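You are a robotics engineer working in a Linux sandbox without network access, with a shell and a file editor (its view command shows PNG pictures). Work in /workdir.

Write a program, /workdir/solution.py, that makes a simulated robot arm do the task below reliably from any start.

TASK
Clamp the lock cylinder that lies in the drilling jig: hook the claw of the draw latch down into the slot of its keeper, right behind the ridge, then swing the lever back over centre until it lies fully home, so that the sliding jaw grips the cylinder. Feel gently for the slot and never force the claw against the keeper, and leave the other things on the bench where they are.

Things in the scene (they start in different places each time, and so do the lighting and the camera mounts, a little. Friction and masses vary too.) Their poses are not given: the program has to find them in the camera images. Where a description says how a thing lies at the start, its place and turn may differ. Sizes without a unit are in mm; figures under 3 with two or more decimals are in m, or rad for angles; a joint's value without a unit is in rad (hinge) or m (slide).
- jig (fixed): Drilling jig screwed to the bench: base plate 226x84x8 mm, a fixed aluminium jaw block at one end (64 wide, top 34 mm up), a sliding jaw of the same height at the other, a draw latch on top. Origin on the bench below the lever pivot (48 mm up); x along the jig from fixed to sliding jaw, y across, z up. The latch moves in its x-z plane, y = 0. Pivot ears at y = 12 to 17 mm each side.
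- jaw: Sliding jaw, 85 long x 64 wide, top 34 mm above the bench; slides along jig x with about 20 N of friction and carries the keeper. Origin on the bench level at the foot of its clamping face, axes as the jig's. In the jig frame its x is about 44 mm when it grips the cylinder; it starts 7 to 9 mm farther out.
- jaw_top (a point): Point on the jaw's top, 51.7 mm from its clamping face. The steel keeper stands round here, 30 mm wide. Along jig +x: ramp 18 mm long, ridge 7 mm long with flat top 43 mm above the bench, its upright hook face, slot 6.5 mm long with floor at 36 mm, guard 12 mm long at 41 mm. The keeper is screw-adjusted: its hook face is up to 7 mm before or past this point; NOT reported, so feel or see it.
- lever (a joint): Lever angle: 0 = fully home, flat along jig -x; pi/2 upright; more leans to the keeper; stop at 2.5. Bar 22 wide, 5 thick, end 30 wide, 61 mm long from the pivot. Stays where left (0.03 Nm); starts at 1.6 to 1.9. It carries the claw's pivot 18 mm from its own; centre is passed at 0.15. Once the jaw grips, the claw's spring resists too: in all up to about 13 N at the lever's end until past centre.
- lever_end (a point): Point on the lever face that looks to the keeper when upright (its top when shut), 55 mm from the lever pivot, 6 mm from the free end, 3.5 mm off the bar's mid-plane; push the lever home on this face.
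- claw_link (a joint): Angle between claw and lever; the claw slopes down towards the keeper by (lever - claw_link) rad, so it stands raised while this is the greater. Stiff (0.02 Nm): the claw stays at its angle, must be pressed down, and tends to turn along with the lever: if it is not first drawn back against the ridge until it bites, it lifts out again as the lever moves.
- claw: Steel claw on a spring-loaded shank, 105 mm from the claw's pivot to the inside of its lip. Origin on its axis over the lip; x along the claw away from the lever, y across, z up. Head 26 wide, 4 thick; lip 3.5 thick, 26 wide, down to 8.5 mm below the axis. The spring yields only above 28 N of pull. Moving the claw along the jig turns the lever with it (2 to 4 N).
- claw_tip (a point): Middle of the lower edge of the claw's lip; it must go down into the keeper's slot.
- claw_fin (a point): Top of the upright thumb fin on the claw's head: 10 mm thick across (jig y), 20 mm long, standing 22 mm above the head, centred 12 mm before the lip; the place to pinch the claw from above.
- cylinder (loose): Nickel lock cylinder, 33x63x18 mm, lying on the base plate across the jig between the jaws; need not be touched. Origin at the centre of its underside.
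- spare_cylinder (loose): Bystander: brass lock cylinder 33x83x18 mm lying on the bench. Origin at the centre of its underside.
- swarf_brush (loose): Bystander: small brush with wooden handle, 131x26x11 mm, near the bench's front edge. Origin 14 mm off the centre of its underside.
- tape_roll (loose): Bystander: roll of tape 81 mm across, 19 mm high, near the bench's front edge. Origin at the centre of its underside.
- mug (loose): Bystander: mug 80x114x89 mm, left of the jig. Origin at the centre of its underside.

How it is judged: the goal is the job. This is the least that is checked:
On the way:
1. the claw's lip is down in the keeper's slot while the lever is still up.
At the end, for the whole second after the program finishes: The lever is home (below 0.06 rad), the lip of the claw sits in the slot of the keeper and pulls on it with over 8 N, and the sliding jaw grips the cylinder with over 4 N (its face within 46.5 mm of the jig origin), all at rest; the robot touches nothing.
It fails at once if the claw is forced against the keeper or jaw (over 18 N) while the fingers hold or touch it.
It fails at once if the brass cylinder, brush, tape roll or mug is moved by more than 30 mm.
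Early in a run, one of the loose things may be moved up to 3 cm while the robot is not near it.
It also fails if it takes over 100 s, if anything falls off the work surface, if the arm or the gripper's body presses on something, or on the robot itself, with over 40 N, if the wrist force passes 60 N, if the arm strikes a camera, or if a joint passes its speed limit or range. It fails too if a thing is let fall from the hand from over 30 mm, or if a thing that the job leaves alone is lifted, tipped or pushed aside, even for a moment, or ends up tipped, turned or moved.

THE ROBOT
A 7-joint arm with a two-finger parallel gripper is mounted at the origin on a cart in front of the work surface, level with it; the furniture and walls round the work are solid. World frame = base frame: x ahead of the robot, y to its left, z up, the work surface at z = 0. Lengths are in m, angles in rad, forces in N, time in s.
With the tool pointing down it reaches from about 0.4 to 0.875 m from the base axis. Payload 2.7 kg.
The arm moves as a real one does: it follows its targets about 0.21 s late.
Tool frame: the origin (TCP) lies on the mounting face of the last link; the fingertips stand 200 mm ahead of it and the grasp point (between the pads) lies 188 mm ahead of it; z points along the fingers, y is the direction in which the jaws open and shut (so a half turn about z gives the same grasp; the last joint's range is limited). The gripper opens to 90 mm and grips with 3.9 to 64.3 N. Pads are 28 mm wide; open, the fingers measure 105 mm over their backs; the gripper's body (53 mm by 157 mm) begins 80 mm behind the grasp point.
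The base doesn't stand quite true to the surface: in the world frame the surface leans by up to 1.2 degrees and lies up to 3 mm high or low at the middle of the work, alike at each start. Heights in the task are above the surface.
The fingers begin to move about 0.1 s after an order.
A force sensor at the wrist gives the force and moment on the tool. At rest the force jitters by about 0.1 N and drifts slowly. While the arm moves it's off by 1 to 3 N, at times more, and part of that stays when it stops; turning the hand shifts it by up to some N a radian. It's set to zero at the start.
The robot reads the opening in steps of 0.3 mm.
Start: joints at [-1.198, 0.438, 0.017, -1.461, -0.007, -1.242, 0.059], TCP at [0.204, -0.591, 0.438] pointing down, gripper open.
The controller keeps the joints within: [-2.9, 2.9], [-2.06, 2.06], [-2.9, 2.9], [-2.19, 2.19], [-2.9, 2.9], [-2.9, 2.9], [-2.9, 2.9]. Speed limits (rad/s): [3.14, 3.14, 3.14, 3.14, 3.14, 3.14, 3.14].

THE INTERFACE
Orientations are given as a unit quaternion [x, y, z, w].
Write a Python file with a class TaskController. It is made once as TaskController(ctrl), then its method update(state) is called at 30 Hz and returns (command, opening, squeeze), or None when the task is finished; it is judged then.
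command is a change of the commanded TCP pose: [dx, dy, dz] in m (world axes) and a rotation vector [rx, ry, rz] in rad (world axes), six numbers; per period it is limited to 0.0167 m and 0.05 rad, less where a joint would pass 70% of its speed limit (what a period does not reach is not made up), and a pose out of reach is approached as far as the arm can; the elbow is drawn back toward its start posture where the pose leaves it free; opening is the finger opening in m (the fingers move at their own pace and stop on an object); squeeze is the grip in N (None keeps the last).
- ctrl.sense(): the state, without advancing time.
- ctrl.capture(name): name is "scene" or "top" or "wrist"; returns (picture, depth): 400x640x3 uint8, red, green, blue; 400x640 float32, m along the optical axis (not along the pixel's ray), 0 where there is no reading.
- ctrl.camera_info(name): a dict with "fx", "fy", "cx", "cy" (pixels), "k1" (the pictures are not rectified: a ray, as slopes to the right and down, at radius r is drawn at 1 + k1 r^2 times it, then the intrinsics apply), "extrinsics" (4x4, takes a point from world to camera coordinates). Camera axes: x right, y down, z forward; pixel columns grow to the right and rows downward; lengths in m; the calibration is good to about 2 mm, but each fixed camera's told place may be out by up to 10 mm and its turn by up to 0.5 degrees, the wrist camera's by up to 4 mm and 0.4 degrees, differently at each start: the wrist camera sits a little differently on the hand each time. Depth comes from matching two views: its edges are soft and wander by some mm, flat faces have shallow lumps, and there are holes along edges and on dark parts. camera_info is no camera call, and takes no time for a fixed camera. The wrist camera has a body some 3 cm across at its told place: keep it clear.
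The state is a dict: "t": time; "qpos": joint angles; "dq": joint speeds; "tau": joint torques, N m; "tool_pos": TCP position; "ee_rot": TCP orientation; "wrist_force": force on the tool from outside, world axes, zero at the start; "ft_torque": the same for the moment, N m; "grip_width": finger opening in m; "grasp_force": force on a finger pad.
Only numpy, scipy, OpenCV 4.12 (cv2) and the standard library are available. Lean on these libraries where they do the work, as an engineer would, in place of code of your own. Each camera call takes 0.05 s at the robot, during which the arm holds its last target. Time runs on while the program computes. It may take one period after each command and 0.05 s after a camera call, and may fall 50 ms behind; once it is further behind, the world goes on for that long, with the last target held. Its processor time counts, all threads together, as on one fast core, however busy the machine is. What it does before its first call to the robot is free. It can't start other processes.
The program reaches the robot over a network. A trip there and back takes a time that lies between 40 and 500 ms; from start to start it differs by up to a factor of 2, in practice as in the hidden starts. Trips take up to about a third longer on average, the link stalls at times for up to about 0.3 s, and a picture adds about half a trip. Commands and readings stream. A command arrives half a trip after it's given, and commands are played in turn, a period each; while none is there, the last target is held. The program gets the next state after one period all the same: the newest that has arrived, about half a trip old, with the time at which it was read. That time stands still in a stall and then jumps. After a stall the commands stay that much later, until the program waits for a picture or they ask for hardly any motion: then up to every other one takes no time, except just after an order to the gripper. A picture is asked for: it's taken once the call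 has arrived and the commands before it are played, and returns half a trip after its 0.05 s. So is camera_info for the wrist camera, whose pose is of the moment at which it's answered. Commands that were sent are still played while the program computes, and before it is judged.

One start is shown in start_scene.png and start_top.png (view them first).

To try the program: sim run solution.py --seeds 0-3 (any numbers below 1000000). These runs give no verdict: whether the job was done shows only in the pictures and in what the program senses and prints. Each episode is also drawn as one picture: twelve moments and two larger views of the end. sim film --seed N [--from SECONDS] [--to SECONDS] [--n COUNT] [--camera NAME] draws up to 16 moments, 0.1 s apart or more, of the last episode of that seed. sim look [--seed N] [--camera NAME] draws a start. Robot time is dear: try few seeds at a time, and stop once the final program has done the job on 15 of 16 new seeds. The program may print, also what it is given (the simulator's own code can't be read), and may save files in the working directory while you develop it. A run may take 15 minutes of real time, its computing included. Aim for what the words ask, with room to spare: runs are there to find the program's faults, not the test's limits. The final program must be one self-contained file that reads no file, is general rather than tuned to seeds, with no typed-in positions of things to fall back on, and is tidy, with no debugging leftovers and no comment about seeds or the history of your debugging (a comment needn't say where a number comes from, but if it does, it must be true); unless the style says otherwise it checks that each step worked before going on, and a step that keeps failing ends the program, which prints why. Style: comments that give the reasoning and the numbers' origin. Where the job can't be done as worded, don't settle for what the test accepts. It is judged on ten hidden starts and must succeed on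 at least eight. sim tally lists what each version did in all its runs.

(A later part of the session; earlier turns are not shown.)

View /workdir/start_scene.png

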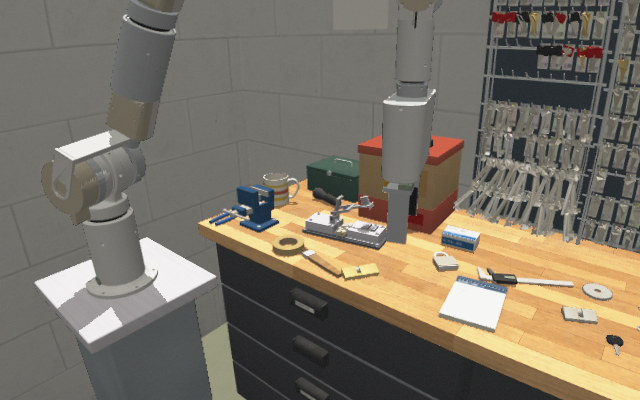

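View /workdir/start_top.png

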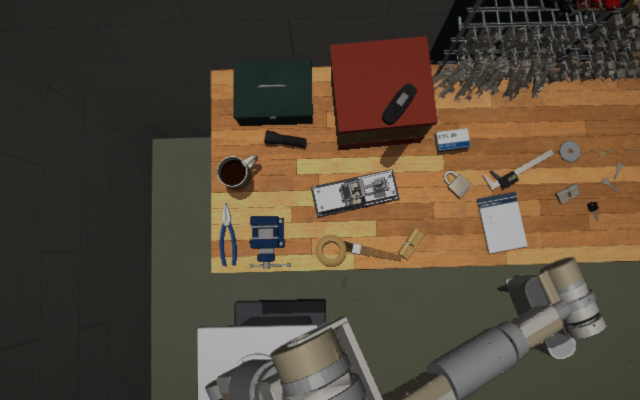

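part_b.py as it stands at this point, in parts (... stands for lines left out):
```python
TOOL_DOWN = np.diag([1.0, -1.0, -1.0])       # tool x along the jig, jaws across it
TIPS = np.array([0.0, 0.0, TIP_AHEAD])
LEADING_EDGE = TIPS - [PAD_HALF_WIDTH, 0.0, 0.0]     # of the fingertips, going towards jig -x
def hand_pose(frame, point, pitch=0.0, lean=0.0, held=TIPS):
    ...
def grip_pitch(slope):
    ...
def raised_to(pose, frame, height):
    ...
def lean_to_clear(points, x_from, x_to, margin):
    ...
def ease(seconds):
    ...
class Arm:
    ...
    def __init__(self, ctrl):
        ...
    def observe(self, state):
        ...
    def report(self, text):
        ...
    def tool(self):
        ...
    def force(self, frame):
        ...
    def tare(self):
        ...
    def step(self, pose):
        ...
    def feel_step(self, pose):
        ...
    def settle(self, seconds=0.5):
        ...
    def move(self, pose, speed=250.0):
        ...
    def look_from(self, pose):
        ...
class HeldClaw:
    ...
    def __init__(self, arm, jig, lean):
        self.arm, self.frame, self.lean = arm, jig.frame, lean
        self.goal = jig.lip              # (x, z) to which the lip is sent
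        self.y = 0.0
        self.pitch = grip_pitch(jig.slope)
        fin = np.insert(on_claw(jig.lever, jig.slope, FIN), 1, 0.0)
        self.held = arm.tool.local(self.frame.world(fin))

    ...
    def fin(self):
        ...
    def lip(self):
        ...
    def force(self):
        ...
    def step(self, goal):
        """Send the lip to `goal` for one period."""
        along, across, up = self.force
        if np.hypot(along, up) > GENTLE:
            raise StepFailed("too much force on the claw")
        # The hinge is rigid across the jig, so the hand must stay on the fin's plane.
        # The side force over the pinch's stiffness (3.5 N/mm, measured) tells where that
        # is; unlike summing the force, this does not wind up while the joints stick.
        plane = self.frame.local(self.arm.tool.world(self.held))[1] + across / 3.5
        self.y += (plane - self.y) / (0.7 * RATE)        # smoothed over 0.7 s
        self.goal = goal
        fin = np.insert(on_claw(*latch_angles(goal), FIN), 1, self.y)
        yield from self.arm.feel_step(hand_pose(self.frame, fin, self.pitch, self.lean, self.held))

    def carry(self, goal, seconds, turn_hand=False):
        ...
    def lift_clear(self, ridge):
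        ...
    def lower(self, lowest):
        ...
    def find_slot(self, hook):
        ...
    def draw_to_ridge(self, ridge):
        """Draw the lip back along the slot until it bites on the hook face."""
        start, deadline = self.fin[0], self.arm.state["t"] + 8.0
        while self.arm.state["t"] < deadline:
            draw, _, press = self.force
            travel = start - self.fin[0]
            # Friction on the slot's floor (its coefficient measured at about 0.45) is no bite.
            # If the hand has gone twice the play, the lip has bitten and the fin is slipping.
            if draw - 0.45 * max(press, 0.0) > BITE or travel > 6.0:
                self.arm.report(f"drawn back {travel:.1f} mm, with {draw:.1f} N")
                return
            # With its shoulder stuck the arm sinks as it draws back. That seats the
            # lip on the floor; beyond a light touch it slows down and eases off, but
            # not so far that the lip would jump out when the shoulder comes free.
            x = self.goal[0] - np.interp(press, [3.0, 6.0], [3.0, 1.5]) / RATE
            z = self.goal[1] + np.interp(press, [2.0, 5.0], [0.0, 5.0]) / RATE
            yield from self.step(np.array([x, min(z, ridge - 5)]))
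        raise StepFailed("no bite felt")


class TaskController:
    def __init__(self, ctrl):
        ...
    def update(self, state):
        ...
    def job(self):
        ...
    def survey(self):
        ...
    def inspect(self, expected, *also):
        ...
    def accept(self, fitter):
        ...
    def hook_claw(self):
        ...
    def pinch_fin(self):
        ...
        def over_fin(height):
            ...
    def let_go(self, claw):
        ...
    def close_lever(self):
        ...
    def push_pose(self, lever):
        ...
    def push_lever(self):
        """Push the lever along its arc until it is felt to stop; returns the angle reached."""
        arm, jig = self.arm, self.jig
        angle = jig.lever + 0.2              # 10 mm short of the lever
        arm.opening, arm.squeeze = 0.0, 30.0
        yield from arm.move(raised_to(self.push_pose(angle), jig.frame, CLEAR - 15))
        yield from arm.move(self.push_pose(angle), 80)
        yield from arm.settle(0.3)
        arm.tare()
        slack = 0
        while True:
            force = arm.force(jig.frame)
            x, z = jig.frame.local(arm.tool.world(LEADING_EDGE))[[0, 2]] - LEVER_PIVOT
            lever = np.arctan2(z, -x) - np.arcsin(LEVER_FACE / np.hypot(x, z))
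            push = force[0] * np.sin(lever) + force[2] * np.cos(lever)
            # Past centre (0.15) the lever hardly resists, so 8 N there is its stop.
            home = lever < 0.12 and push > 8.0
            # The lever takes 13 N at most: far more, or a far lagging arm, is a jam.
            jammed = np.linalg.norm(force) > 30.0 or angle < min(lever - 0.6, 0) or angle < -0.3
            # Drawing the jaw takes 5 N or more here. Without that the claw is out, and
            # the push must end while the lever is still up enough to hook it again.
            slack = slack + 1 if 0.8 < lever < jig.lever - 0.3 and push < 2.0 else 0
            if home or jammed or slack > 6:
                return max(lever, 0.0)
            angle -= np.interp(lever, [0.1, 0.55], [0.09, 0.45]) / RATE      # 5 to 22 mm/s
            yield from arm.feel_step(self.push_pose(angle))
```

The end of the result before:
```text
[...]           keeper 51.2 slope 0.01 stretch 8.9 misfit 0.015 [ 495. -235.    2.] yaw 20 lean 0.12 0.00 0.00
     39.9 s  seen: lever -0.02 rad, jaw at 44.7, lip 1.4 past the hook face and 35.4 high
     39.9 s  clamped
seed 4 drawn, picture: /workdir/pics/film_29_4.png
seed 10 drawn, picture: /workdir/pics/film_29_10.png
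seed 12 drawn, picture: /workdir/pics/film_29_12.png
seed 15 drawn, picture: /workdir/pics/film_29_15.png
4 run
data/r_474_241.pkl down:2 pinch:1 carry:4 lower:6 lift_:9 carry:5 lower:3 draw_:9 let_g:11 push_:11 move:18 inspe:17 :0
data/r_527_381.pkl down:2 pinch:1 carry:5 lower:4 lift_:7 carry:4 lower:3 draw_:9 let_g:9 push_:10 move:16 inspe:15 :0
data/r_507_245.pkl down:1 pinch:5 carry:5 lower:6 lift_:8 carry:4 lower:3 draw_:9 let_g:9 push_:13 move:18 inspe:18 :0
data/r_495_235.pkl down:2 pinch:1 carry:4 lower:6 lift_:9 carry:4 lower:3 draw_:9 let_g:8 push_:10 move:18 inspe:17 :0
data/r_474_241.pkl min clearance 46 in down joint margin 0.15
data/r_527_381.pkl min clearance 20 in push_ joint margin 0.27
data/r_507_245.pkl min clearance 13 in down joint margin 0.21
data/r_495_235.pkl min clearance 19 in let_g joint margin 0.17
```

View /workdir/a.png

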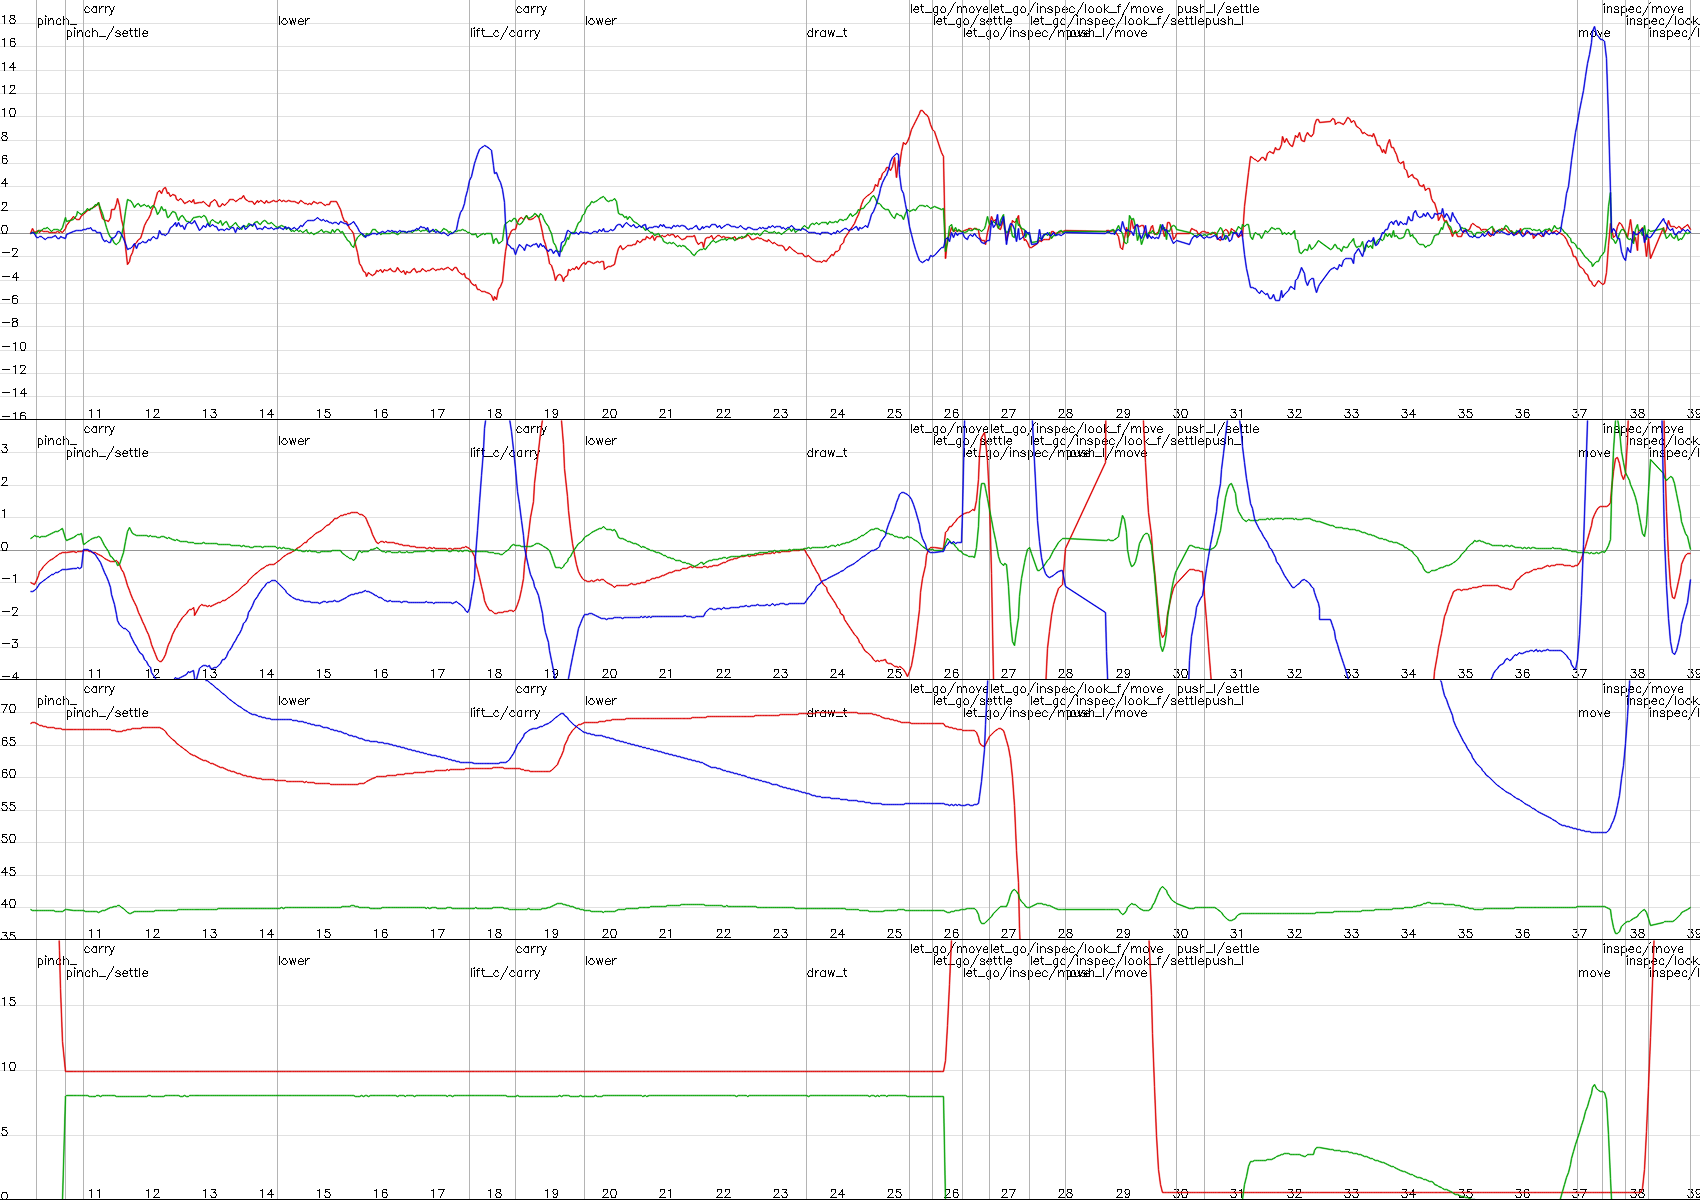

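```bash
cd /workdir; python3 - <<'E'
def rep(s,a,b):
    assert s.count(a)==1,a
    return s.replace(a,b)
b=open('part_b.py').read()
b=rep(b,"angle < min(lever - 0.6, 0) or angle < -0.3","angle < max(lever - 0.7, -0.3)")
b=rep(b,'''        if np.hypot(along, up) > GENTLE:''','''        self.peak = max(self.peak, np.hypot(along, up))
        if self.peak > GENTLE:''')
b=rep(b,"        self.y = 0.0\n","        self.y = 0.0                     # the hand's place across the jig\n        self.peak = 0.0                  # greatest force so far in the latch's plane\n")
b=rep(b,'''self.arm.report(f"drawn back {travel:.1f} mm, with {draw:.1f} N")''','''self.arm.report(f"bite: drawn back {travel:.1f} with {draw:.1f} N; "
                                f"at most {self.peak:.1f} N so far")''')
open('part_b.py','w').write(b)
E
cat part_a.py part_b.py > solution.py; awk 'length>100{print FILENAME":"NR": "length}' solution.py; python3 -m pyflakes solution.py 2>&1 | head; sed -n 1,135p solution.py; sed -n '/^# -* the job/,$p' solution.py
```

```text
solution.py:25: 104
solution.py:53: 101
solution.py:575: 106
solution.py:604: 104
solution.py:610: 103
"""Clamp the lock cylinder in the drilling jig by closing its draw latch.

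1. Find the jig with the top camera, then fit a solid model of it to wrist-camera
   depth pictures. That gives its pose, the lever, the claw and the keeper.
2. Pinch the claw's fin, tap for the slot, and draw the lip back until it bites.
3. Let go and look: the lip must be in the slot.
4. Push the lever home with the closed fingertips, then look again.

Lengths are in mm (m only at the robot's interface), angles in rad, forces in N.
"""
from collections import deque
from dataclasses import dataclass, replace

import cv2
import numpy as np
from scipy import ndimage
from scipy.optimize import least_squares
from scipy.spatial.transform import Rotation

RATE = 30.0

# ---- The latch, in the jig frame (from the task's description unless noted).
LEVER_PIVOT = np.array([0.0, 48.0])
CRANK = 18.0                 # lever pivot to claw pivot
CRANK_LAG = 0.05             # the claw pivot lies this far towards home of the bar (fitted to pictures)
LEVER_STOP = 2.5
LEVER_HOME = 0.06
JAW_TOP = 34.0
LEVER_FACE = 3.5             # the pushed face, off the bar's mid-plane
JAW_SHUT, JAW_OPEN = 44.0, 52.0      # x of the sliding jaw's face: gripping, and at the start
HOOK_ON_JAW = 51.7           # middle of the keeper's +-7 adjustment
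RIDGE_TOP, GUARD_TOP, SLOT_FLOOR = 43.0, 41.0, 36.0
SLOT_LENGTH = 6.5            # the lip is 3.5 thick, which leaves 3 mm of play
# Points on the claw as (along it from its pivot, up). The outline fitted to depth
# pictures has its axis about 1 mm high, so the lip is that much lower than described.
LIP = np.array([106.5, -9.7])        # middle of the lip's lower edge
FIN = np.array([94.7, 15.5])         # middle of the fin's upper 13 mm, which the pads take

# ---- The hand (from the robot's description).
TIP_AHEAD = 200.0            # TCP to fingertips
PAD_HALF_WIDTH = 14.0
BODY_HALF_LENGTH = 78.5
BODY_ABOVE_TIPS = 92.0
FULLY_OPEN = 90.0
# Two faces of the fingers that the wrist camera sees, in the tool frame: their
# side, and the step at the top of the pads. Means of depth readings over starts.
FINGER_SIDE_X, PAD_STEP_Z = 13.5, 149.5

# ---- How the job is done.
# Fingertip height for looking and for travel. Open fingers straddle the claw, and
# the gripper's body, 92 mm higher, passes over the box behind the jig (215 mm, measured).
CLEAR = 150.0
PINCH = 8.0          # N: the fin then slips at some 10 to 13 N (measured), a last guard for the claw
GRIP_DEPTH = 6.5     # fingertips below FIN, which leaves them 7 mm over the claw's head
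TOUCH = 3.2          # N: a tap; lowering the claw through the air reads up to 2
BITE = 6.5           # N of draw: clearly more than the 2 to 4 that turning the lever takes
GENTLE = 14.0        # N at the wrist at which feeling is given up; the claw may take 18
TAPS = 4             # in 2.2 mm steps these cover an error of 8 mm
ATTEMPTS = 3
LAST_START = 63.0    # s: hooking and closing take about 35 of the 100 allowed


class StepFailed(Exception):
    """A step of the job did not work but may be tried again; the message says why."""


class GiveUp(Exception):
    """The job cannot safely go on; the message says why."""


# ------------------------------------------------------------------ geometry

def turn(angle):
    """Rotation in the jig's x-z plane, from +x towards +z."""
    c, s = np.cos(angle), np.sin(angle)
    return np.array([[c, -s], [s, c]])


def on_lever(lever, along, off=0.0):
    """(x, z) of a point `along` the lever and `off` its mid-plane, to the pushed face."""
    return LEVER_PIVOT + turn(-lever) @ [-along, off]


def claw_pivot(lever):
    return on_lever(lever - CRANK_LAG, CRANK)


def on_claw(lever, slope, point):
    """(x, z) of claw points; `slope` is positive when the claw slopes down."""
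    return claw_pivot(lever) + np.asarray(point) @ turn(-slope).T


def latch_angles(place, point=LIP):
    """Lever angle and claw slope that put a claw point at (x, z), or as near as the stop allows."""
    dx, dz = place - LEVER_PIVOT
    span = np.hypot(dx, dz)
    # Law of cosines in the triangle of lever pivot, claw pivot and point.
    cosine = (span ** 2 + CRANK ** 2 - point @ point) / (2 * CRANK * span)
    lever = np.pi + CRANK_LAG - np.arctan2(dz, dx) - np.arccos(np.clip(cosine, -1, 1))
    lever = min(lever, LEVER_STOP - 0.06)      # about 1 mm at the claw, for the camera's error
    dx, dz = place - claw_pivot(lever)
    return lever, np.arctan2(point[1], point[0]) - np.arctan2(dz, dx)


@dataclass(frozen=True)
class Frame:
    """A frame given in the world: its axes as columns, and its origin."""
    axes: np.ndarray
    origin: np.ndarray

    def local(self, points):
        return (points - self.origin) @ self.axes

    def world(self, points):
        return points @ self.axes.T + self.origin

    def moved(self, x, y, yaw):
        spin = Rotation.from_euler("z", yaw).as_matrix()
        return Frame(self.axes @ spin, self.world(np.array([x, y, 0.0])))


@dataclass(frozen=True)
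class Jig:
    """Where the jig is and how its moving parts stand."""
    frame: Frame
    jaw: float = JAW_OPEN                    # x of the sliding jaw's face
    keeper: float = HOOK_ON_JAW              # from there to the keeper's hook face
    lever: float = 1.75
    slope: float = -0.4
    stretch: float = 0.0                     # how far the claw's spring has yielded

    @property
    def hook(self):
        return self.jaw + self.keeper

# ------------------------------------------------------------------- the job

class HeldClaw:
    """The claw with its fin between the pads: moves the lip and feels with it.

    The arm's joints have much friction. Under more than about 5 N they stick, up
    to 6 mm short of the target (measured), and dragging the lip would press it down
    hard. So the lip moves sideways only in the air, and all decisions rest on the
    measured pose.
    """

    def __init__(self, arm, jig, lean):
        self.arm, self.frame, self.lean = arm, jig.frame, lean
        self.goal = jig.lip              # (x, z) to which the lip is sent
        self.y = 0.0                     # the hand's place across the jig
        self.peak = 0.0                  # greatest force so far in the latch's plane
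        self.pitch = grip_pitch(jig.slope)
        fin = np.insert(on_claw(jig.lever, jig.slope, FIN), 1, 0.0)
        self.held = arm.tool.local(self.frame.world(fin))

    @property
    def fin(self):
        return self.frame.local(self.arm.tool.world(self.held))[[0, 2]]

    @property
    def lip(self):
        return on_claw(*latch_angles(self.fin, FIN), LIP)

    @property
    def force(self):
        return self.arm.force(self.frame)

    def step(self, goal):
        """Send the lip to `goal` for one period."""
        along, across, up = self.force
        self.peak = max(self.peak, np.hypot(along, up))
        if self.peak > GENTLE:
            raise StepFailed("too much force on the claw")
        # The hinge is rigid across the jig, so the hand must stay on the fin's plane.
        # The side force over the pinch's stiffness (3.5 N/mm, measured) tells where that
        # is; unlike summing the force, this does not wind up while the joints stick.
        plane = self.frame.local(self.arm.tool.world(self.held))[1] + across / 3.5
        self.y += (plane - self.y) / (0.7 * RATE)        # smoothed over 0.7 s
        self.goal = goal
        fin = np.insert(on_claw(*latch_angles(goal), FIN), 1, self.y)
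        yield from self.arm.feel_step(hand_pose(self.frame, fin, self.pitch, self.lean, self.held))

    def carry(self, goal, seconds, turn_hand=False):
        """Move the lip through the air, turning lever and claw evenly, and let the arm catch up.

        The hand turns with the claw only for the long way down. Near the keeper it
        lets the fin swivel between the pads: turning takes large moves of all the
        joints, and they would jolt the lip as they came unstuck one by one.
        """
        start, end = np.array(latch_angles(self.goal)), np.array(latch_angles(np.array(goal)))
        for s in np.r_[ease(seconds), np.ones(12)]:
            lever, slope = start + s * (end - start)
            if turn_hand:
                self.pitch = grip_pitch(slope)
            yield from self.step(on_claw(lever, slope, LIP))

    def lift_clear(self, ridge):
        """Raise the lip straight up until it is measured to be well over the ridge's height."""
        if self.lip[1] < ridge + 2:
            yield from self.carry([self.goal[0], ridge + 5], 0.4)    # mostly enough to unstick the joints
        while self.lip[1] < ridge + 2:
            if self.goal[1] > ridge + 15:
                raise StepFailed("the claw does not come up")
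            yield from self.step(self.goal + [0.0, 6.0 / RATE])

    def lower(self, lowest):
        """Lower the lip until it meets something or is down to `lowest`; returns where it is.

        At 2.5 mm/s the force ends near 7 N in the 0.4 s that link and arm take to stop.
        """
        while self.force[2] < TOUCH and self.lip[1] > lowest:
            if self.goal[1] < lowest - 8:
                raise StepFailed("the claw does not come down")
            yield from self.step(self.goal - [0.0, 2.5 / RATE])
        return self.lip

    def find_slot(self, hook):
        """Tap along the keeper until the lip is in the slot; returns the ridge's felt height.

        The camera gives the lip's place only to about 2 mm, and the slot leaves it
        +-1.5 mm. So the first tap is on the middle of the ridge, which is hard to miss.
        Against its height each further tap tells ridge (0), guard (-2) and slot (-7) apart.
        """
        yield from self.lift_clear(RIDGE_TOP)        # it may be down from an earlier attempt
        yield from self.carry([hook - 3.5, RIDGE_TOP + 5], 3.0, turn_hand=True)
        _, ridge = yield from self.lower(RIDGE_TOP - 4)
        if abs(ridge - RIDGE_TOP) >= 4:
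            raise StepFailed("the ridge is not felt where it was seen")
        aim = hook + SLOT_LENGTH / 2 + 0.5           # pushed forward, the fin lags a little in the pads
        for _ in range(TAPS):
            yield from self.lift_clear(ridge)
            yield from self.carry([aim, ridge + 3], 0.8)
            # Stopping at 5 mm, the lagging arm comes to rest just over the slot's floor.
            x, z = yield from self.lower(ridge - 5)
            self.arm.report(f"tap: {x - hook:.1f} past the hook face, {ridge - z:.1f} below the ridge")
            if ridge - z > 4:
                return ridge
            # Steps shorter than the 3 mm of play cannot skip the slot. The arm's miss
            # of its aim repeats only in part, so half of it is allowed for.
            aim = (aim + x) / 2 + (2.2 if ridge - z < 1.2 else -2.2)
        raise StepFailed("no slot felt")

    def draw_to_ridge(self, ridge):
        """Draw the lip back along the slot until it bites on the hook face."""
        start, deadline = self.fin[0], self.arm.state["t"] + 8.0
        while self.arm.state["t"] < deadline:
            draw, _, press = self.force
            travel = start - self.fin[0]
            # Friction on the slot's floor (its coefficient measured at about 0.45) is no bite.
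            # If the hand has gone twice the play, the lip has bitten and the fin is slipping.
            if draw - 0.45 * max(press, 0.0) > BITE or travel > 6.0:
                self.arm.report(f"bite: drawn back {travel:.1f} with {draw:.1f} N; "
                                f"at most {self.peak:.1f} N so far")
                return
            # With its shoulder stuck the arm sinks as it draws back. That seats the
            # lip on the floor; beyond a light touch it slows down and eases off, but
            # not so far that the lip would jump out when the shoulder comes free.
            x = self.goal[0] - np.interp(press, [3.0, 6.0], [3.0, 1.5]) / RATE
            z = self.goal[1] + np.interp(press, [2.0, 5.0], [0.0, 5.0]) / RATE
            yield from self.step(np.array([x, min(z, ridge - 5)]))
        raise StepFailed("no bite felt")


class TaskController:
    def __init__(self, ctrl):
        self.ctrl = ctrl
        self.arm = Arm(ctrl)
        self.jig = None
        self.pinch_lean = self.upright_lean = self.home_lean = 0.0
        self.commands = self.job()

    def update(self, state):
        self.arm.observe(state)
        try:
            return next(self.commands), self.arm.opening / 1000, self.arm.squeeze
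        except StopIteration:
            return None
        except GiveUp as failure:
            self.arm.report(f"giving up: {failure}")
            return None

    def job(self):
        yield from self.survey()
        hooked = False
        for _ in range(ATTEMPTS):
            try:
                if not hooked:
                    yield from self.hook_claw()
                    hooked = True
                yield from self.close_lever()
                self.arm.report("clamped")
                return
            except StepFailed as failure:
                self.arm.report(failure)
                hooked = hooked and self.jig.lip_in_slot
                # Once the lever is well down, the claw has too little leverage to raise it.
                if not hooked and (self.jig.lever < 0.6 or self.arm.state["t"] > LAST_START):
                    break
        raise GiveUp("the latch could not be closed")

    # ---- looking

    def survey(self):
        """Find the jig from above, then measure it from three places with the wrist camera."""
        _, depth = self.ctrl.capture("top")
        rough = find_jig(View(depth, self.ctrl.camera_info("top")))
        views = [(yield from self.arm.look_from(hand_pose(rough, [-10, 0, 200])))]
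        fitter = JigFitter(views, Jig(rough))
        for scan in (("y", 27, 3), ("x", 27, 3), ("slope", 60, 4), ("lever", 12, 2)):
            fitter.scan(*scan)
        fitter.refine((*POSE, "jaw", "lever", "slope"))
        # The keeper shows from under the claw only when the camera is well past it.
        # Several places also average out the wander of the depth edges.
        for x in (45, 90):
            pose = hand_pose(fitter.jig.frame, [x, 0, CLEAR])
            views.append((yield from self.arm.look_from(pose)))
        fitter = JigFitter(views, fitter.jig)
        fitter.scan("keeper", 10, 2)
        fitter.refine((*POSE, "jaw", "keeper", "lever", "slope"))
        self.accept(fitter)
        if abs(self.jig.keeper - HOOK_ON_JAW) > 7 + 4:      # its range, and slack for the camera
            raise GiveUp("the keeper is not where it can be")
        around = self.jig.frame.local(np.vstack([view.points()[view.valid] for view in views]))
        self.pinch_lean = lean_to_clear(around, -20, 145, margin=12)
        self.upright_lean = lean_to_clear(around, -55, 90, margin=15)
        # More margin at the lever's home, where the wrist camera has seen less.
        self.home_lean = lean_to_clear(around, -115, -10, margin=25)

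    def inspect(self, expected, *also):
        """Rise, look again, and fit lever, claw and `also`, starting from `expected`."""
        arm, frame = self.arm, self.jig.frame
        yield from arm.move(raised_to(arm.target, frame, CLEAR - 20))
        view = yield from arm.look_from(hand_pose(frame, [-10, 0, CLEAR]))
        fitter = JigFitter([view], expected)
        for scan in (("slope", 90, 5), ("lever", 30, 3), ("slope", 10, 2)):
            fitter.scan(*scan)
        fitter.refine(("lever", "slope", *also))
        self.accept(fitter)

    def accept(self, fitter):
        # A good fit misses up to 5 % of the pixels, along the edges; 6 mm off, 15 %.
        if fitter.misfit() > 0.11:
            raise GiveUp("the pictures do not match the jig")
        jig = self.jig = fitter.jig
        self.arm.report(f"seen: lever {jig.lever:.2f} rad, jaw at {jig.jaw:.1f}, lip "
                        f"{jig.lip[0] - jig.hook:.1f} past the hook face and {jig.lip[1]:.1f} high")

    # ---- hooking the claw

    def hook_claw(self):
        """Pinch the fin, bring the lip into the slot and against the ridge, let go and check."""
        claw = yield from self.pinch_fin()
        try:
            if not 8.0 < 1000 * self.arm.state["grip_width"] < 17.0:    # 10, more with a lean
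                raise StepFailed("the fin is not between the pads")
            ridge = yield from claw.find_slot(self.jig.hook)
            yield from claw.draw_to_ridge(ridge)
        except StepFailed:
            yield from self.let_go(claw)
            raise
        yield from self.let_go(claw)
        if not self.jig.lip_in_slot:
            raise StepFailed("the lip is not in the slot")

    def pinch_fin(self):
        arm, jig = self.arm, self.jig

        def over_fin(height):
            x, z = on_claw(jig.lever, jig.slope, FIN + [0.0, height - GRIP_DEPTH])
            return hand_pose(jig.frame, [x, 0, z], grip_pitch(jig.slope), self.pinch_lean)

        yield from arm.move(over_fin(25.0))
        arm.opening, arm.squeeze = 40.0, PINCH        # still wider than the claw's head
        yield from arm.move(over_fin(0.0), 40)
        yield from arm.settle()
        arm.opening = 0.0
        deadline = arm.state["t"] + 2.0
        while arm.state["grasp_force"] < PINCH / 2 and arm.state["t"] < deadline:
            yield np.zeros(6)
        claw = HeldClaw(arm, jig, self.pinch_lean)    # from now on it goes where the hand goes
        yield from arm.settle(0.2)
        return claw

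    def let_go(self, claw):
        arm = self.arm
        lever, slope = latch_angles(claw.fin, FIN)
        # Under load the arm stands short of its target. Take that back first,
        # or the hand would jump onto the claw as the fingers open.
        yield from arm.move(arm.tool)
        arm.opening = FULLY_OPEN
        yield from arm.settle(0.4)
        yield from self.inspect(replace(self.jig, lever=lever, slope=slope))

    # ---- closing the lever

    def close_lever(self):
        """Push the lever home, and check that the latch is shut and the jaw has come in."""
        before = self.jig
        lever = yield from self.push_lever()
        # Back off along the arc, so as not to drag the lever or touch the claw.
        yield from self.arm.move(self.push_pose(lever + 0.2), 60)
        # The crank's stroke first takes up the jaw's gap and then stretches the spring.
        stroke = claw_pivot(before.lever)[0] - claw_pivot(lever)[0]
        slide = np.clip(before.jaw - JAW_SHUT, 0.0, stroke)
        expected = replace(before, lever=lever, jaw=before.jaw - slide,
                           stretch=before.stretch + stroke - slide)
        yield from self.inspect(expected, "jaw", "stretch")
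        if not self.jig.lip_in_slot:
            self.jig = replace(self.jig, stretch=0.0)
            raise StepFailed("the claw has come out of the slot")
        if self.jig.lever > LEVER_HOME - 0.02:       # the fit is good to about 0.02 rad
            raise StepFailed("the lever is not home")
        if self.jig.jaw > (JAW_OPEN + JAW_SHUT) / 2:
            raise StepFailed("the jaw has not come in")

    def push_pose(self, lever):
        """The hand's pose with the leading edge of its closed fingertips on the lever's face."""
        # Well inside the lever's end while it is upright, where the edge could slip
        # over; out at the end once it is low, for leverage.
        along = np.interp(lever, [0.5, 1.3], [55.0, 48.0])
        x, z = on_lever(lever, along, LEVER_FACE)
        # While the lever leans to the keeper, it is its end that meets the fingers' side.
        x += (58.0 - along) * max(-np.cos(lever), 0.0)
        # Pitching back lifts the trailing edge clear of the claw's pivot: the claw
        # pulls with over 18 N by then and must not be touched.
        pitch = np.interp(lever, [0.4, 1.4], [-0.18, 0.0])
        lean = np.interp(lever, [0.4, 1.4], [self.home_lean, self.upright_lean])
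        return hand_pose(self.jig.frame, [x, 0.0, z], pitch, lean, LEADING_EDGE)

    def push_lever(self):
        """Push the lever along its arc until it is felt to stop; returns the angle reached."""
        arm, jig = self.arm, self.jig
        angle = jig.lever + 0.2              # 10 mm short of the lever
        arm.opening, arm.squeeze = 0.0, 30.0
        yield from arm.move(raised_to(self.push_pose(angle), jig.frame, CLEAR - 15))
        yield from arm.move(self.push_pose(angle), 80)
        yield from arm.settle(0.3)
        arm.tare()
        slack = 0
        while True:
            force = arm.force(jig.frame)
            x, z = jig.frame.local(arm.tool.world(LEADING_EDGE))[[0, 2]] - LEVER_PIVOT
            lever = np.arctan2(z, -x) - np.arcsin(LEVER_FACE / np.hypot(x, z))
            push = force[0] * np.sin(lever) + force[2] * np.cos(lever)
            # Past centre (0.15) the lever hardly resists, so 8 N there is its stop.
            home = lever < 0.12 and push > 8.0
            # The lever takes 13 N at most: far more, or a far lagging arm, is a jam.
            jammed = np.linalg.norm(force) > 30.0 or angle < max(lever - 0.7, -0.3)
            # Drawing the jaw takes 5 N or more here. Without that the claw is out, and
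            # the push must end while the lever is still up enough to hook it again.
            slack = slack + 1 if 0.8 < lever < jig.lever - 0.3 and push < 2.0 else 0
            if home or jammed or slack > 6:
                return max(lever, 0.0)
            angle -= np.interp(lever, [0.1, 0.55], [0.09, 0.45]) / RATE      # 5 to 22 mm/s
            yield from arm.feel_step(self.push_pose(angle))
```

```bash
cd /workdir; python3 - <<'E'
def rep(a,b):
    global s
    assert s.count(a)==1,a
    s=s.replace(a,b)
s=open('solution.py').read()
rep("# the claw pivot lies this far towards home of the bar (fitted to pictures)","# the claw pivot is this much nearer home than the bar (from pictures)")
rep("Means of depth readings over starts.","Estimated from depth pictures.")
rep("# N: the fin then slips at some 10 to 13 N (measured), a last guard for the claw","# N: the fin then slips at some 10 to 13 N, a last guard for the claw")
rep("""            yield from self.carry([self.goal[0], ridge + 5], 0.4)    # mostly enough to unstick the joints
""","""            # A quick 5 mm is mostly enough to unstick the joints.
            yield from self.carry([self.goal[0], ridge + 5], 0.4)
""")
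rep("+ 0.5           # pushed forward, the fin lags a little in the pads","+ 0.5       # pushed forward, the fin lags a little in the pads")
rep("""self.arm.report(f"tap: {x - hook:.1f} past the hook face, {ridge - z:.1f} below the ridge")""","""self.arm.report(f"tap: {x - hook:.1f} past the hook face, "
                            f"{ridge - z:.1f} below the ridge")""")
rep("(its coefficient measured at about 0.45)","(force readings suggest 0.45 of the load)")
rep("""        yield from arm.move(over_fin(25.0))
""","""        yield from arm.move(over_fin(25.0))           # 12 mm over the fin's top
""")
rep("""    def pinch_fin(self):
""","""    def pinch_fin(self):
        \"\"\"Come down on the fin along its own direction and close on it; returns the HeldClaw.\"\"\"
""")
rep("""    def let_go(self, claw):
""","""    def let_go(self, claw):
        \"\"\"Release the fin and look where the claw has stayed.\"\"\"
""")
rep("""        for scan in (("y", 27, 3)""","""        # The top camera may be out by 10 mm plus 0.5 degrees at 1.4 m, some 22 mm in all.
        for scan in (("y", 27, 3)""")
open('solution.py','w').write(s)
E
awk 'length>100{print FILENAME":"NR": "length}' solution.py; sim run solution.py --seeds 100-107
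```

```text
seed 100: ran (42.09 s, 2.55 s of it while the program computed)
  peaks (forces smoothed over 0.04 s; joint_speed as a share of its limit): {'wrist_N': 15.21, 'joint_speed': 0.33}
  printed:
      7.4 s  seen: lever 1.80 rad, jaw at 54.0, lip 0.1 past the hook face and 104.7 high
     24.1 s  tap: 5.0 past the hook face, 5.0 below the ridge
     26.6 s  bite: drawn back 2.7 with 8.4 N; at most 11.2 N so far
     29.7 s  seen: lever 1.73 rad, jaw at 54.0, lip 1.8 past the hook face and 35.8 high
     40.3 s  seen: lever -0.05 rad, jaw at 45.4, lip 1.9 past the hook face and 36.4 high
     40.3 s  clamped
seed 101: ran (41.85 s, 2.6 s of it while the program computed)
  peaks (forces smoothed over 0.04 s; joint_speed as a share of its limit): {'wrist_N': 15.3, 'joint_speed': 0.23}
  printed:
      7.5 s  seen: lever 1.90 rad, jaw at 54.2, lip 3.2 past the hook face and 70.3 high
     23.5 s  tap: 4.0 past the hook face, 5.0 below the ridge
     25.4 s  bite: drawn back 2.4 with 8.4 N; at most 10.0 N so far
     28.5 s  seen: lever 2.01 rad, jaw at 54.2, lip 1.6 past the hook face and 37.4 high
     40.0 s  seen: lever -0.01 rad, jaw at 44.8, lip 1.0 past the hook face and 35.3 high
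     40.0 s  clamped
seed 102: ran (41.26 s, 2.42 s of it while the program computed)
  peaks (forces smoothed over 0.04 s; joint_speed as a share of its limit): {'wrist_N': 14.53, 'joint_speed': 0.31}
  printed:
      7.4 s  seen: lever 1.69 rad, jaw at 53.3, lip -2.6 past the hook face and 90.9 high
     23.2 s  tap: 4.8 past the hook face, 5.0 below the ridge
     25.0 s  bite: drawn back 1.5 with 7.8 N; at most 9.4 N so far
     28.0 s  seen: lever 2.03 rad, jaw at 53.3, lip 2.2 past the hook face and 35.8 high
     39.4 s  seen: lever -0.03 rad, jaw at 44.5, lip 1.7 past the hook face and 36.2 high
     39.4 s  clamped
seed 103: ran (41.64 s, 2.77 s of it while the program computed)
  peaks (forces smoothed over 0.04 s; joint_speed as a share of its limit): {'wrist_N': 14.23, 'joint_speed': 0.28}
  printed:
      7.8 s  seen: lever 1.82 rad, jaw at 53.5, lip 3.9 past the hook face and 82.8 high
     23.8 s  tap: 4.4 past the hook face, 5.0 below the ridge
     25.4 s  bite: drawn back 1.0 with 7.5 N; at most 7.6 N so far
     28.5 s  seen: lever 1.88 rad, jaw at 53.5, lip 1.3 past the hook face and 33.1 high
     39.7 s  seen: lever -0.03 rad, jaw at 43.3, lip 1.9 past the hook face and 36.3 high
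     39.7 s  clamped
seed 104: ran (43.72 s, 2.52 s of it while the program computed)
  peaks (forces smoothed over 0.04 s; joint_speed as a share of its limit): {'wrist_N': 15.08, 'joint_speed': 0.34}
  printed:
      7.5 s  seen: lever 1.76 rad, jaw at 54.3, lip -11.4 past the hook face and 107.2 high
     24.2 s  tap: 4.6 past the hook face, 5.0 below the ridge
     26.4 s  bite: drawn back 1.3 with 8.1 N; at most 9.0 N so far
     29.6 s  seen: lever 2.23 rad, jaw at 54.3, lip 1.5 past the hook face and 37.0 high
     41.9 s  seen: lever -0.05 rad, jaw at 43.9, lip 1.5 past the hook face and 36.3 high
     41.9 s  clamped
seed 105: ran (41.08 s, 2.67 s of it while the program computed)
  peaks (forces smoothed over 0.04 s; joint_speed as a share of its limit): {'wrist_N': 15.13, 'joint_speed': 0.33}
  printed:
      7.7 s  seen: lever 1.63 rad, jaw at 52.2, lip -8.3 past the hook face and 104.6 high
     23.7 s  tap: 3.9 past the hook face, 5.0 below the ridge
     25.2 s  bite: drawn back 0.8 with 7.7 N; at most 9.1 N so far
     28.2 s  seen: lever 2.03 rad, jaw at 52.2, lip 2.4 past the hook face and 37.1 high
     39.2 s  seen: lever 0.00 rad, jaw at 43.3, lip 1.4 past the hook face and 38.0 high
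     39.2 s  clamped
seed 106: ran (40.78 s, 2.39 s of it while the program computed)
  peaks (forces smoothed over 0.04 s; joint_speed as a share of its limit): {'wrist_N': 15.91, 'joint_speed': 0.27}
  printed:
      7.6 s  seen: lever 1.72 rad, jaw at 53.6, lip 7.8 past the hook face and 86.8 high
     23.7 s  tap: 4.7 past the hook face, 5.0 below the ridge
     25.6 s  bite: drawn back 2.7 with 8.4 N; at most 11.2 N so far
     28.8 s  seen: lever 1.55 rad, jaw at 53.6, lip 1.8 past the hook face and 34.0 high
     39.0 s  seen: lever -0.02 rad, jaw at 45.1, lip 2.5 past the hook face and 35.9 high
     39.0 s  clamped
seed 107: ran (45.27 s, 2.67 s of it while the program computed)
  peaks (forces smoothed over 0.04 s; joint_speed as a share of its limit): {'wrist_N': 13.09, 'joint_speed': 0.31}
  printed:
      7.3 s  seen: lever 1.69 rad, jaw at 53.5, lip -4.3 past the hook face and 113.3 high
     22.7 s  tap: 4.8 past the hook face, 1.6 below the ridge
     28.6 s  tap: 2.5 past the hook face, 5.0 below the ridge
     30.4 s  bite: drawn back 2.0 with 8.2 N; at most 9.1 N so far
     33.2 s  seen: lever 1.63 rad, jaw at 53.5, lip 1.3 past the hook face and 35.6 high
     43.5 s  seen: lever -0.04 rad, jaw at 44.4, lip 2.3 past the hook face and 35.9 high
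     43.5 s  clamped
seed 100 drawn, picture: /workdir/pics/film_37_100.png
seed 101 drawn, picture: /workdir/pics/film_37_101.png
seed 102 drawn, picture: /workdir/pics/film_37_102.png
seed 103 drawn, picture: /workdir/pics/film_37_103.png
seed 104 drawn, picture: /workdir/pics/film_37_104.png
seed 105 drawn, picture: /workdir/pics/film_37_105.png
seed 106 drawn, picture: /workdir/pics/film_37_106.png
seed 107 drawn, picture: /workdir/pics/film_37_107.png
8 run
```

```bash
cd /workdir; sim run solution.py --seeds 108-115 | grep -v drawn; sim tally | tail -15; python3 - <<'E'
import cv2,glob,numpy as np
T=[]
for s in range(100,116):
    im=cv2.imread(glob.glob('pics/film_*_%d.png'%s)[0]); t=im[715:1015,170:370].copy(); cv2.putText(t,str(s),(2,14),0,.5,(0,255,255),2); T.append(t)
cv2.imwrite('a.png',np.vstack([np.hstack(T[:8]),np.hstack(T[8:])]))
T=[cv2.imread(glob.glob('pics/film_*_%d.png'%s)[0])[740:1020,740:1160] for s in range(100,116)]
cv2.imwrite('b.png',np.vstack([np.hstack(T[i:i+4]) for i in range(0,16,4)]))
E
```

View /workdir/a.png

View /workdir/b.png

```text
seed 108: ran (43.14 s, 2.75 s of it while the program computed)
  peaks (forces smoothed over 0.04 s; joint_speed as a share of its limit): {'wrist_N': 18.05, 'joint_speed': 0.29}
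  printed:
      7.4 s  seen: lever 1.75 rad, jaw at 52.8, lip -5.8 past the hook face and 100.4 high
     23.5 s  tap: 4.7 past the hook face, 5.1 below the ridge
     29.2 s  seen: lever 2.13 rad, jaw at 52.8, lip 2.8 past the hook face and 36.3 high
     41.3 s  seen: lever -0.02 rad, jaw at 43.7, lip 1.6 past the hook face and 35.8 high
     41.3 s  clamped
seed 109: ran (41.89 s, 2.65 s of it while the program computed)
  peaks (forces smoothed over 0.04 s; joint_speed as a share of its limit): {'wrist_N': 15.91, 'joint_speed': 0.25}
  printed:
      7.4 s  seen: lever 1.91 rad, jaw at 52.0, lip 4.0 past the hook face and 73.7 high
     23.5 s  tap: 3.9 past the hook face, 5.0 below the ridge
     28.4 s  seen: lever 2.00 rad, jaw at 52.0, lip 1.7 past the hook face and 34.6 high
     40.0 s  seen: lever -0.02 rad, jaw at 43.4, lip 1.8 past the hook face and 35.5 high
     40.0 s  clamped
seed 110: ran (40.33 s, 2.77 s of it while the program computed)
  peaks (forces smoothed over 0.04 s; joint_speed as a share of its limit): {'wrist_N': 13.33, 'joint_speed': 0.36}
  printed:
      7.0 s  seen: lever 1.74 rad, jaw at 53.6, lip 3.1 past the hook face and 104.0 high
     23.4 s  tap: 4.6 past the hook face, 5.1 below the ridge
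     28.5 s  seen: lever 1.52 rad, jaw at 53.6, lip 1.9 past the hook face and 35.8 high
     38.4 s  seen: lever -0.01 rad, jaw at 44.3, lip 3.1 past the hook face and 37.0 high
     38.4 s  clamped
seed 111: ran (43.36 s, 2.53 s of it while the program computed)
  peaks (forces smoothed over 0.04 s; joint_speed as a share of its limit): {'wrist_N': 14.4, 'joint_speed': 0.33}
  printed:
      7.5 s  seen: lever 1.68 rad, jaw at 52.7, lip -3.3 past the hook face and 93.4 high
     23.7 s  tap: 4.6 past the hook face, 5.1 below the ridge
     30.2 s  seen: lever 2.00 rad, jaw at 52.7, lip 2.1 past the hook face and 36.6 high
     41.5 s  seen: lever -0.02 rad, jaw at 44.7, lip 1.0 past the hook face and 36.8 high
     41.5 s  clamped
seed 112: ran (43.28 s, 2.46 s of it while the program computed)
  peaks (forces smoothed over 0.04 s; joint_speed as a share of its limit): {'wrist_N': 17.41, 'joint_speed': 0.33}
  printed:
      7.7 s  seen: lever 1.76 rad, jaw at 53.3, lip -7.4 past the hook face and 105.9 high
     24.9 s  tap: 4.9 past the hook face, 5.1 below the ridge
     29.3 s  seen: lever 2.03 rad, jaw at 53.3, lip 0.9 past the hook face and 35.3 high
     41.5 s  seen: lever -0.07 rad, jaw at 44.3, lip 1.8 past the hook face and 35.0 high
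     41.5 s  clamped
seed 113: ran (45.77 s, 2.62 s of it while the program computed)
  peaks (forces smoothed over 0.04 s; joint_speed as a share of its limit): {'wrist_N': 15.29, 'joint_speed': 0.37}
  printed:
      8.0 s  seen: lever 1.66 rad, jaw at 53.7, lip -11.9 past the hook face and 113.6 high
     24.6 s  tap: 4.8 past the hook face, 5.0 below the ridge
     32.7 s  seen: lever 1.96 rad, jaw at 53.7, lip 0.9 past the hook face and 36.6 high
     43.9 s  seen: lever -0.05 rad, jaw at 45.7, lip 0.7 past the hook face and 35.8 high
     43.9 s  clamped
seed 114: ran (40.22 s, 2.57 s of it while the program computed)
  peaks (forces smoothed over 0.04 s; joint_speed as a share of its limit): {'wrist_N': 14.96, 'joint_speed': 0.26}
  printed:
      7.2 s  seen: lever 1.87 rad, jaw at 52.5, lip 14.2 past the hook face and 71.2 high
     22.8 s  tap: 4.0 past the hook face, 5.1 below the ridge
     28.7 s  seen: lever 1.41 rad, jaw at 52.5, lip 2.3 past the hook face and 37.0 high
     38.4 s  seen: lever -0.01 rad, jaw at 44.9, lip 1.3 past the hook face and 36.2 high
     38.4 s  clamped
seed 115: ran (41.19 s, 2.39 s of it while the program computed)
  peaks (forces smoothed over 0.04 s; joint_speed as a share of its limit): {'wrist_N': 15.13, 'joint_speed': 0.3}
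  printed:
      7.5 s  seen: lever 1.68 rad, jaw at 52.5, lip 2.2 past the hook face and 101.7 high
     24.0 s  tap: 4.3 past the hook face, 5.0 below the ridge
     29.1 s  seen: lever 1.57 rad, jaw at 52.5, lip 1.8 past the hook face and 35.1 high
     39.4 s  seen: lever -0.05 rad, jaw at 44.7, lip 2.4 past the hook face and 35.7 high
     39.4 s  clamped
8 run
version 1, probe0.py: 6 runs, on seeds 0-5; peak wrist force 0 N, highest fall 0 mm, largest shift of a thing to be left alone 0 mm
version 2, probe1.py: 2 runs, on seeds 0-1; peak wrist force 1 N, highest fall 0 mm, largest shift of a thing to be left alone 0 mm
version 3, e.py: 1 runs, on seeds 1; peak wrist force 10 N, highest fall 0 mm, largest shift of a thing to be left alone 0 mm
version 4, e.py: 1 runs, on seeds 1; peak wrist force 24 N, highest fall 0 mm, largest shift of a thing to be left alone 0 mm
version 5, e.py: 4 runs, on seeds 2-5; peak wrist force 16 N, highest fall 0 mm, largest shift of a thing to be left alone 0 mm
version 6, e.py: 4 runs, on seeds 2,4,6-7; peak wrist force 17 N, highest fall 0 mm, largest shift of a thing to be left alone 0 mm
version 7, e.py: 4 runs, on seeds 8-11; peak wrist force 19 N, highest fall 0 mm, largest shift of a thing to be left alone 0 mm
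version 8, e1.py: 1 runs, on seeds 12; peak wrist force 20 N, highest fall 0 mm, largest shift of a thing to be left alone 0 mm
version 9, e2.py: 1 runs, on seeds 13; peak wrist force 17 N, highest fall 0 mm, largest shift of a thing to be left alone 0 mm
version 10, e3.py: 1 runs, on seeds 14; peak wrist force 17 N, highest fall 0 mm, largest shift of a thing to be left alone 0 mm
version 11, e.py: 4 runs, on seeds 4,10,12,15; peak wrist force 18 N, highest fall 0 mm, largest shift of a thing to be left alone 0 mm
version 12, solution.py as it stands: 16 runs, on seeds 100-115; peak wrist force 18 N, highest fall 0 mm, largest shift of a thing to be left alone 0 mm
```

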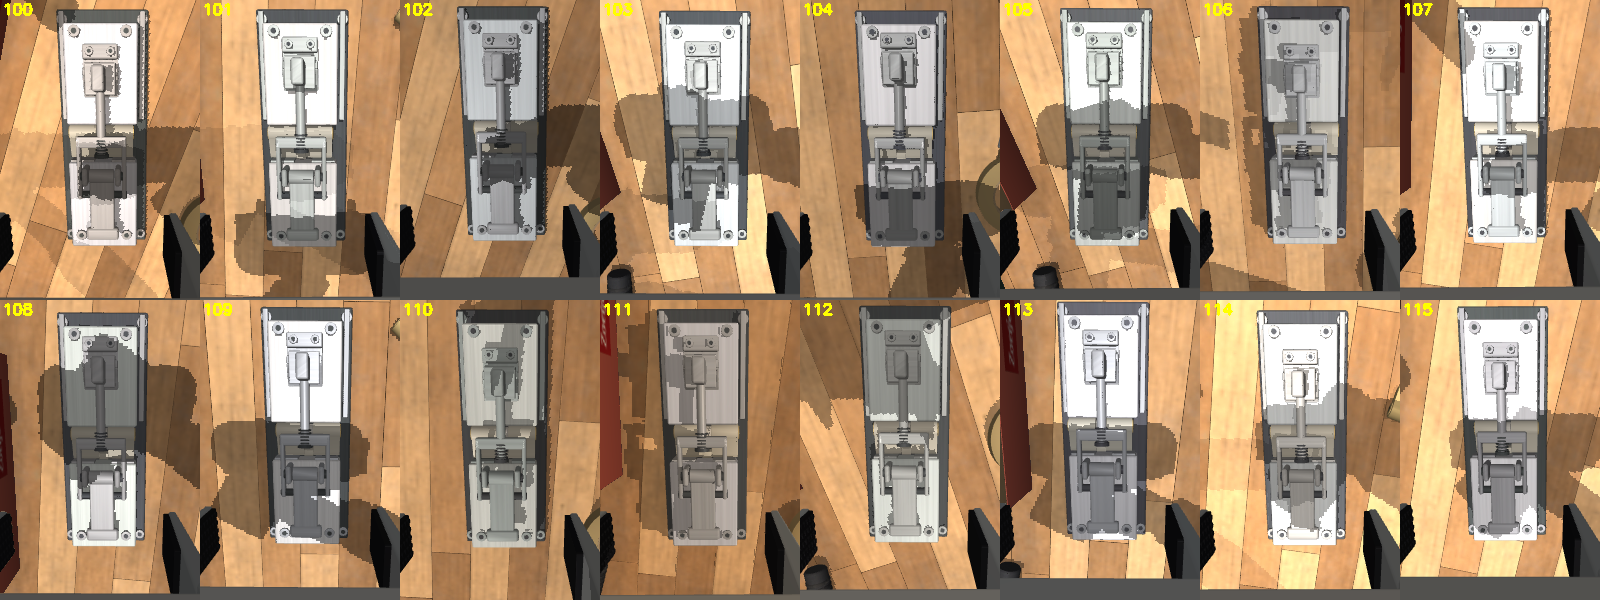

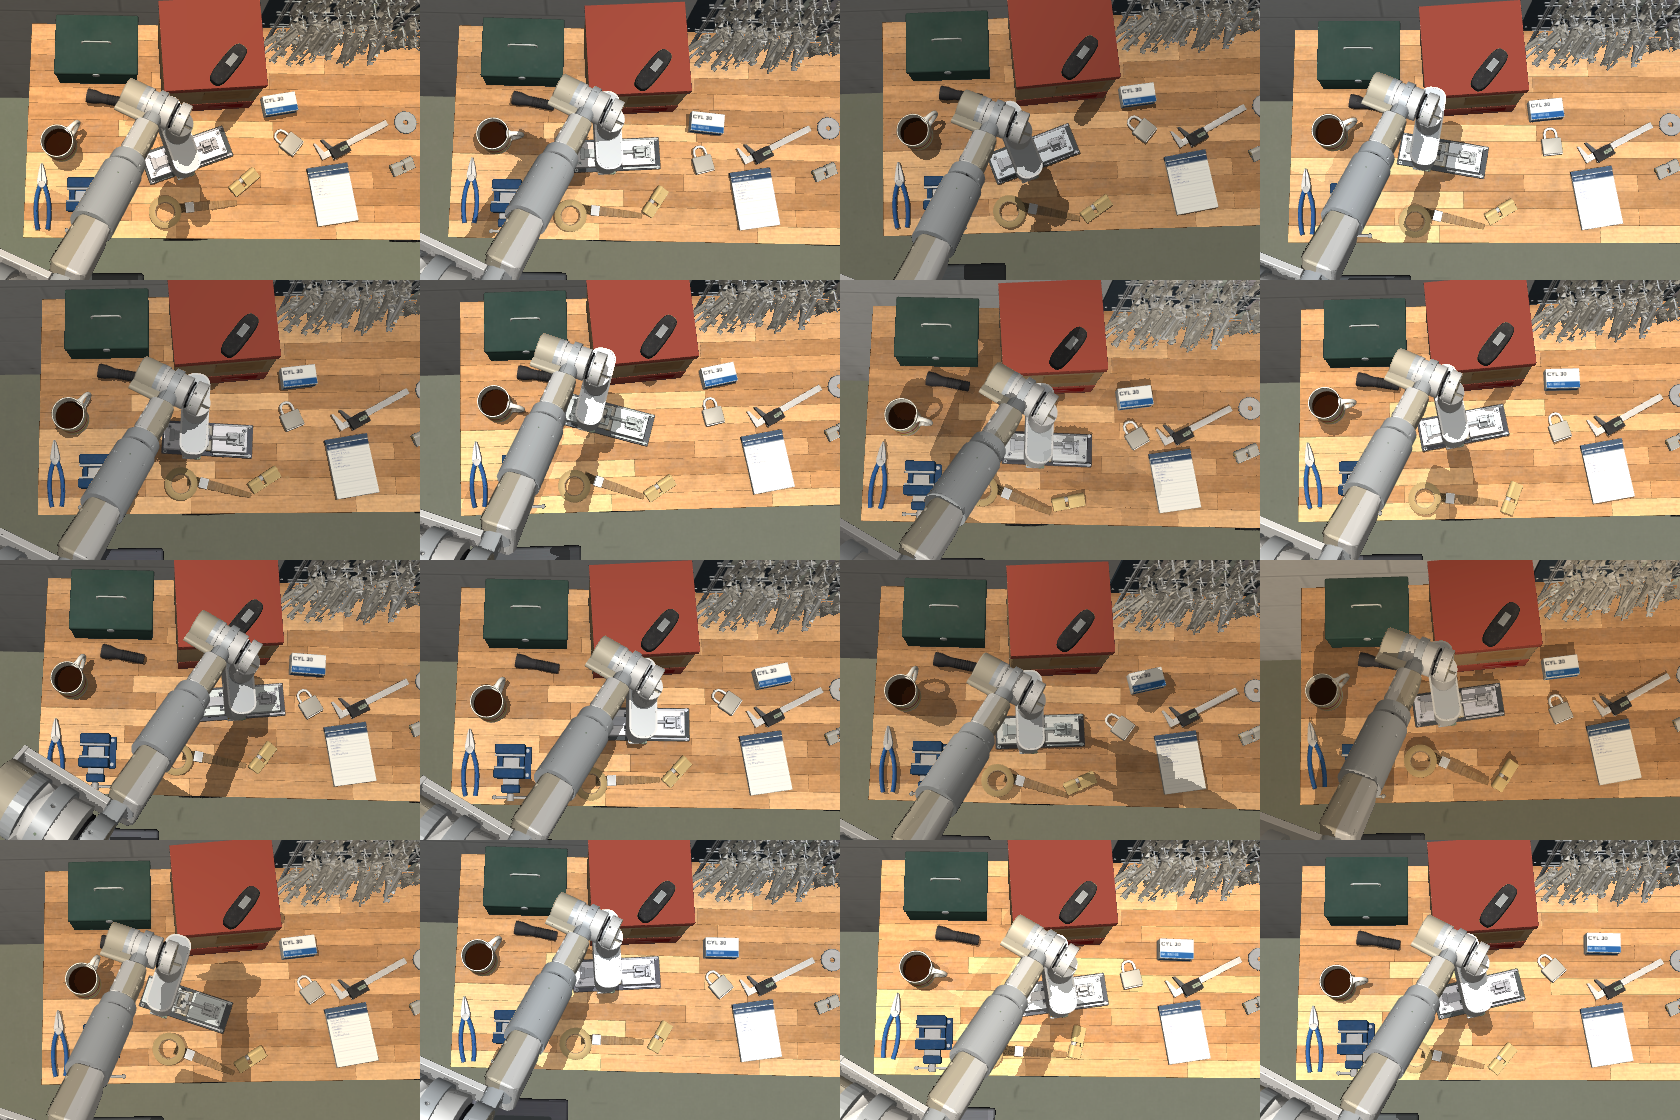

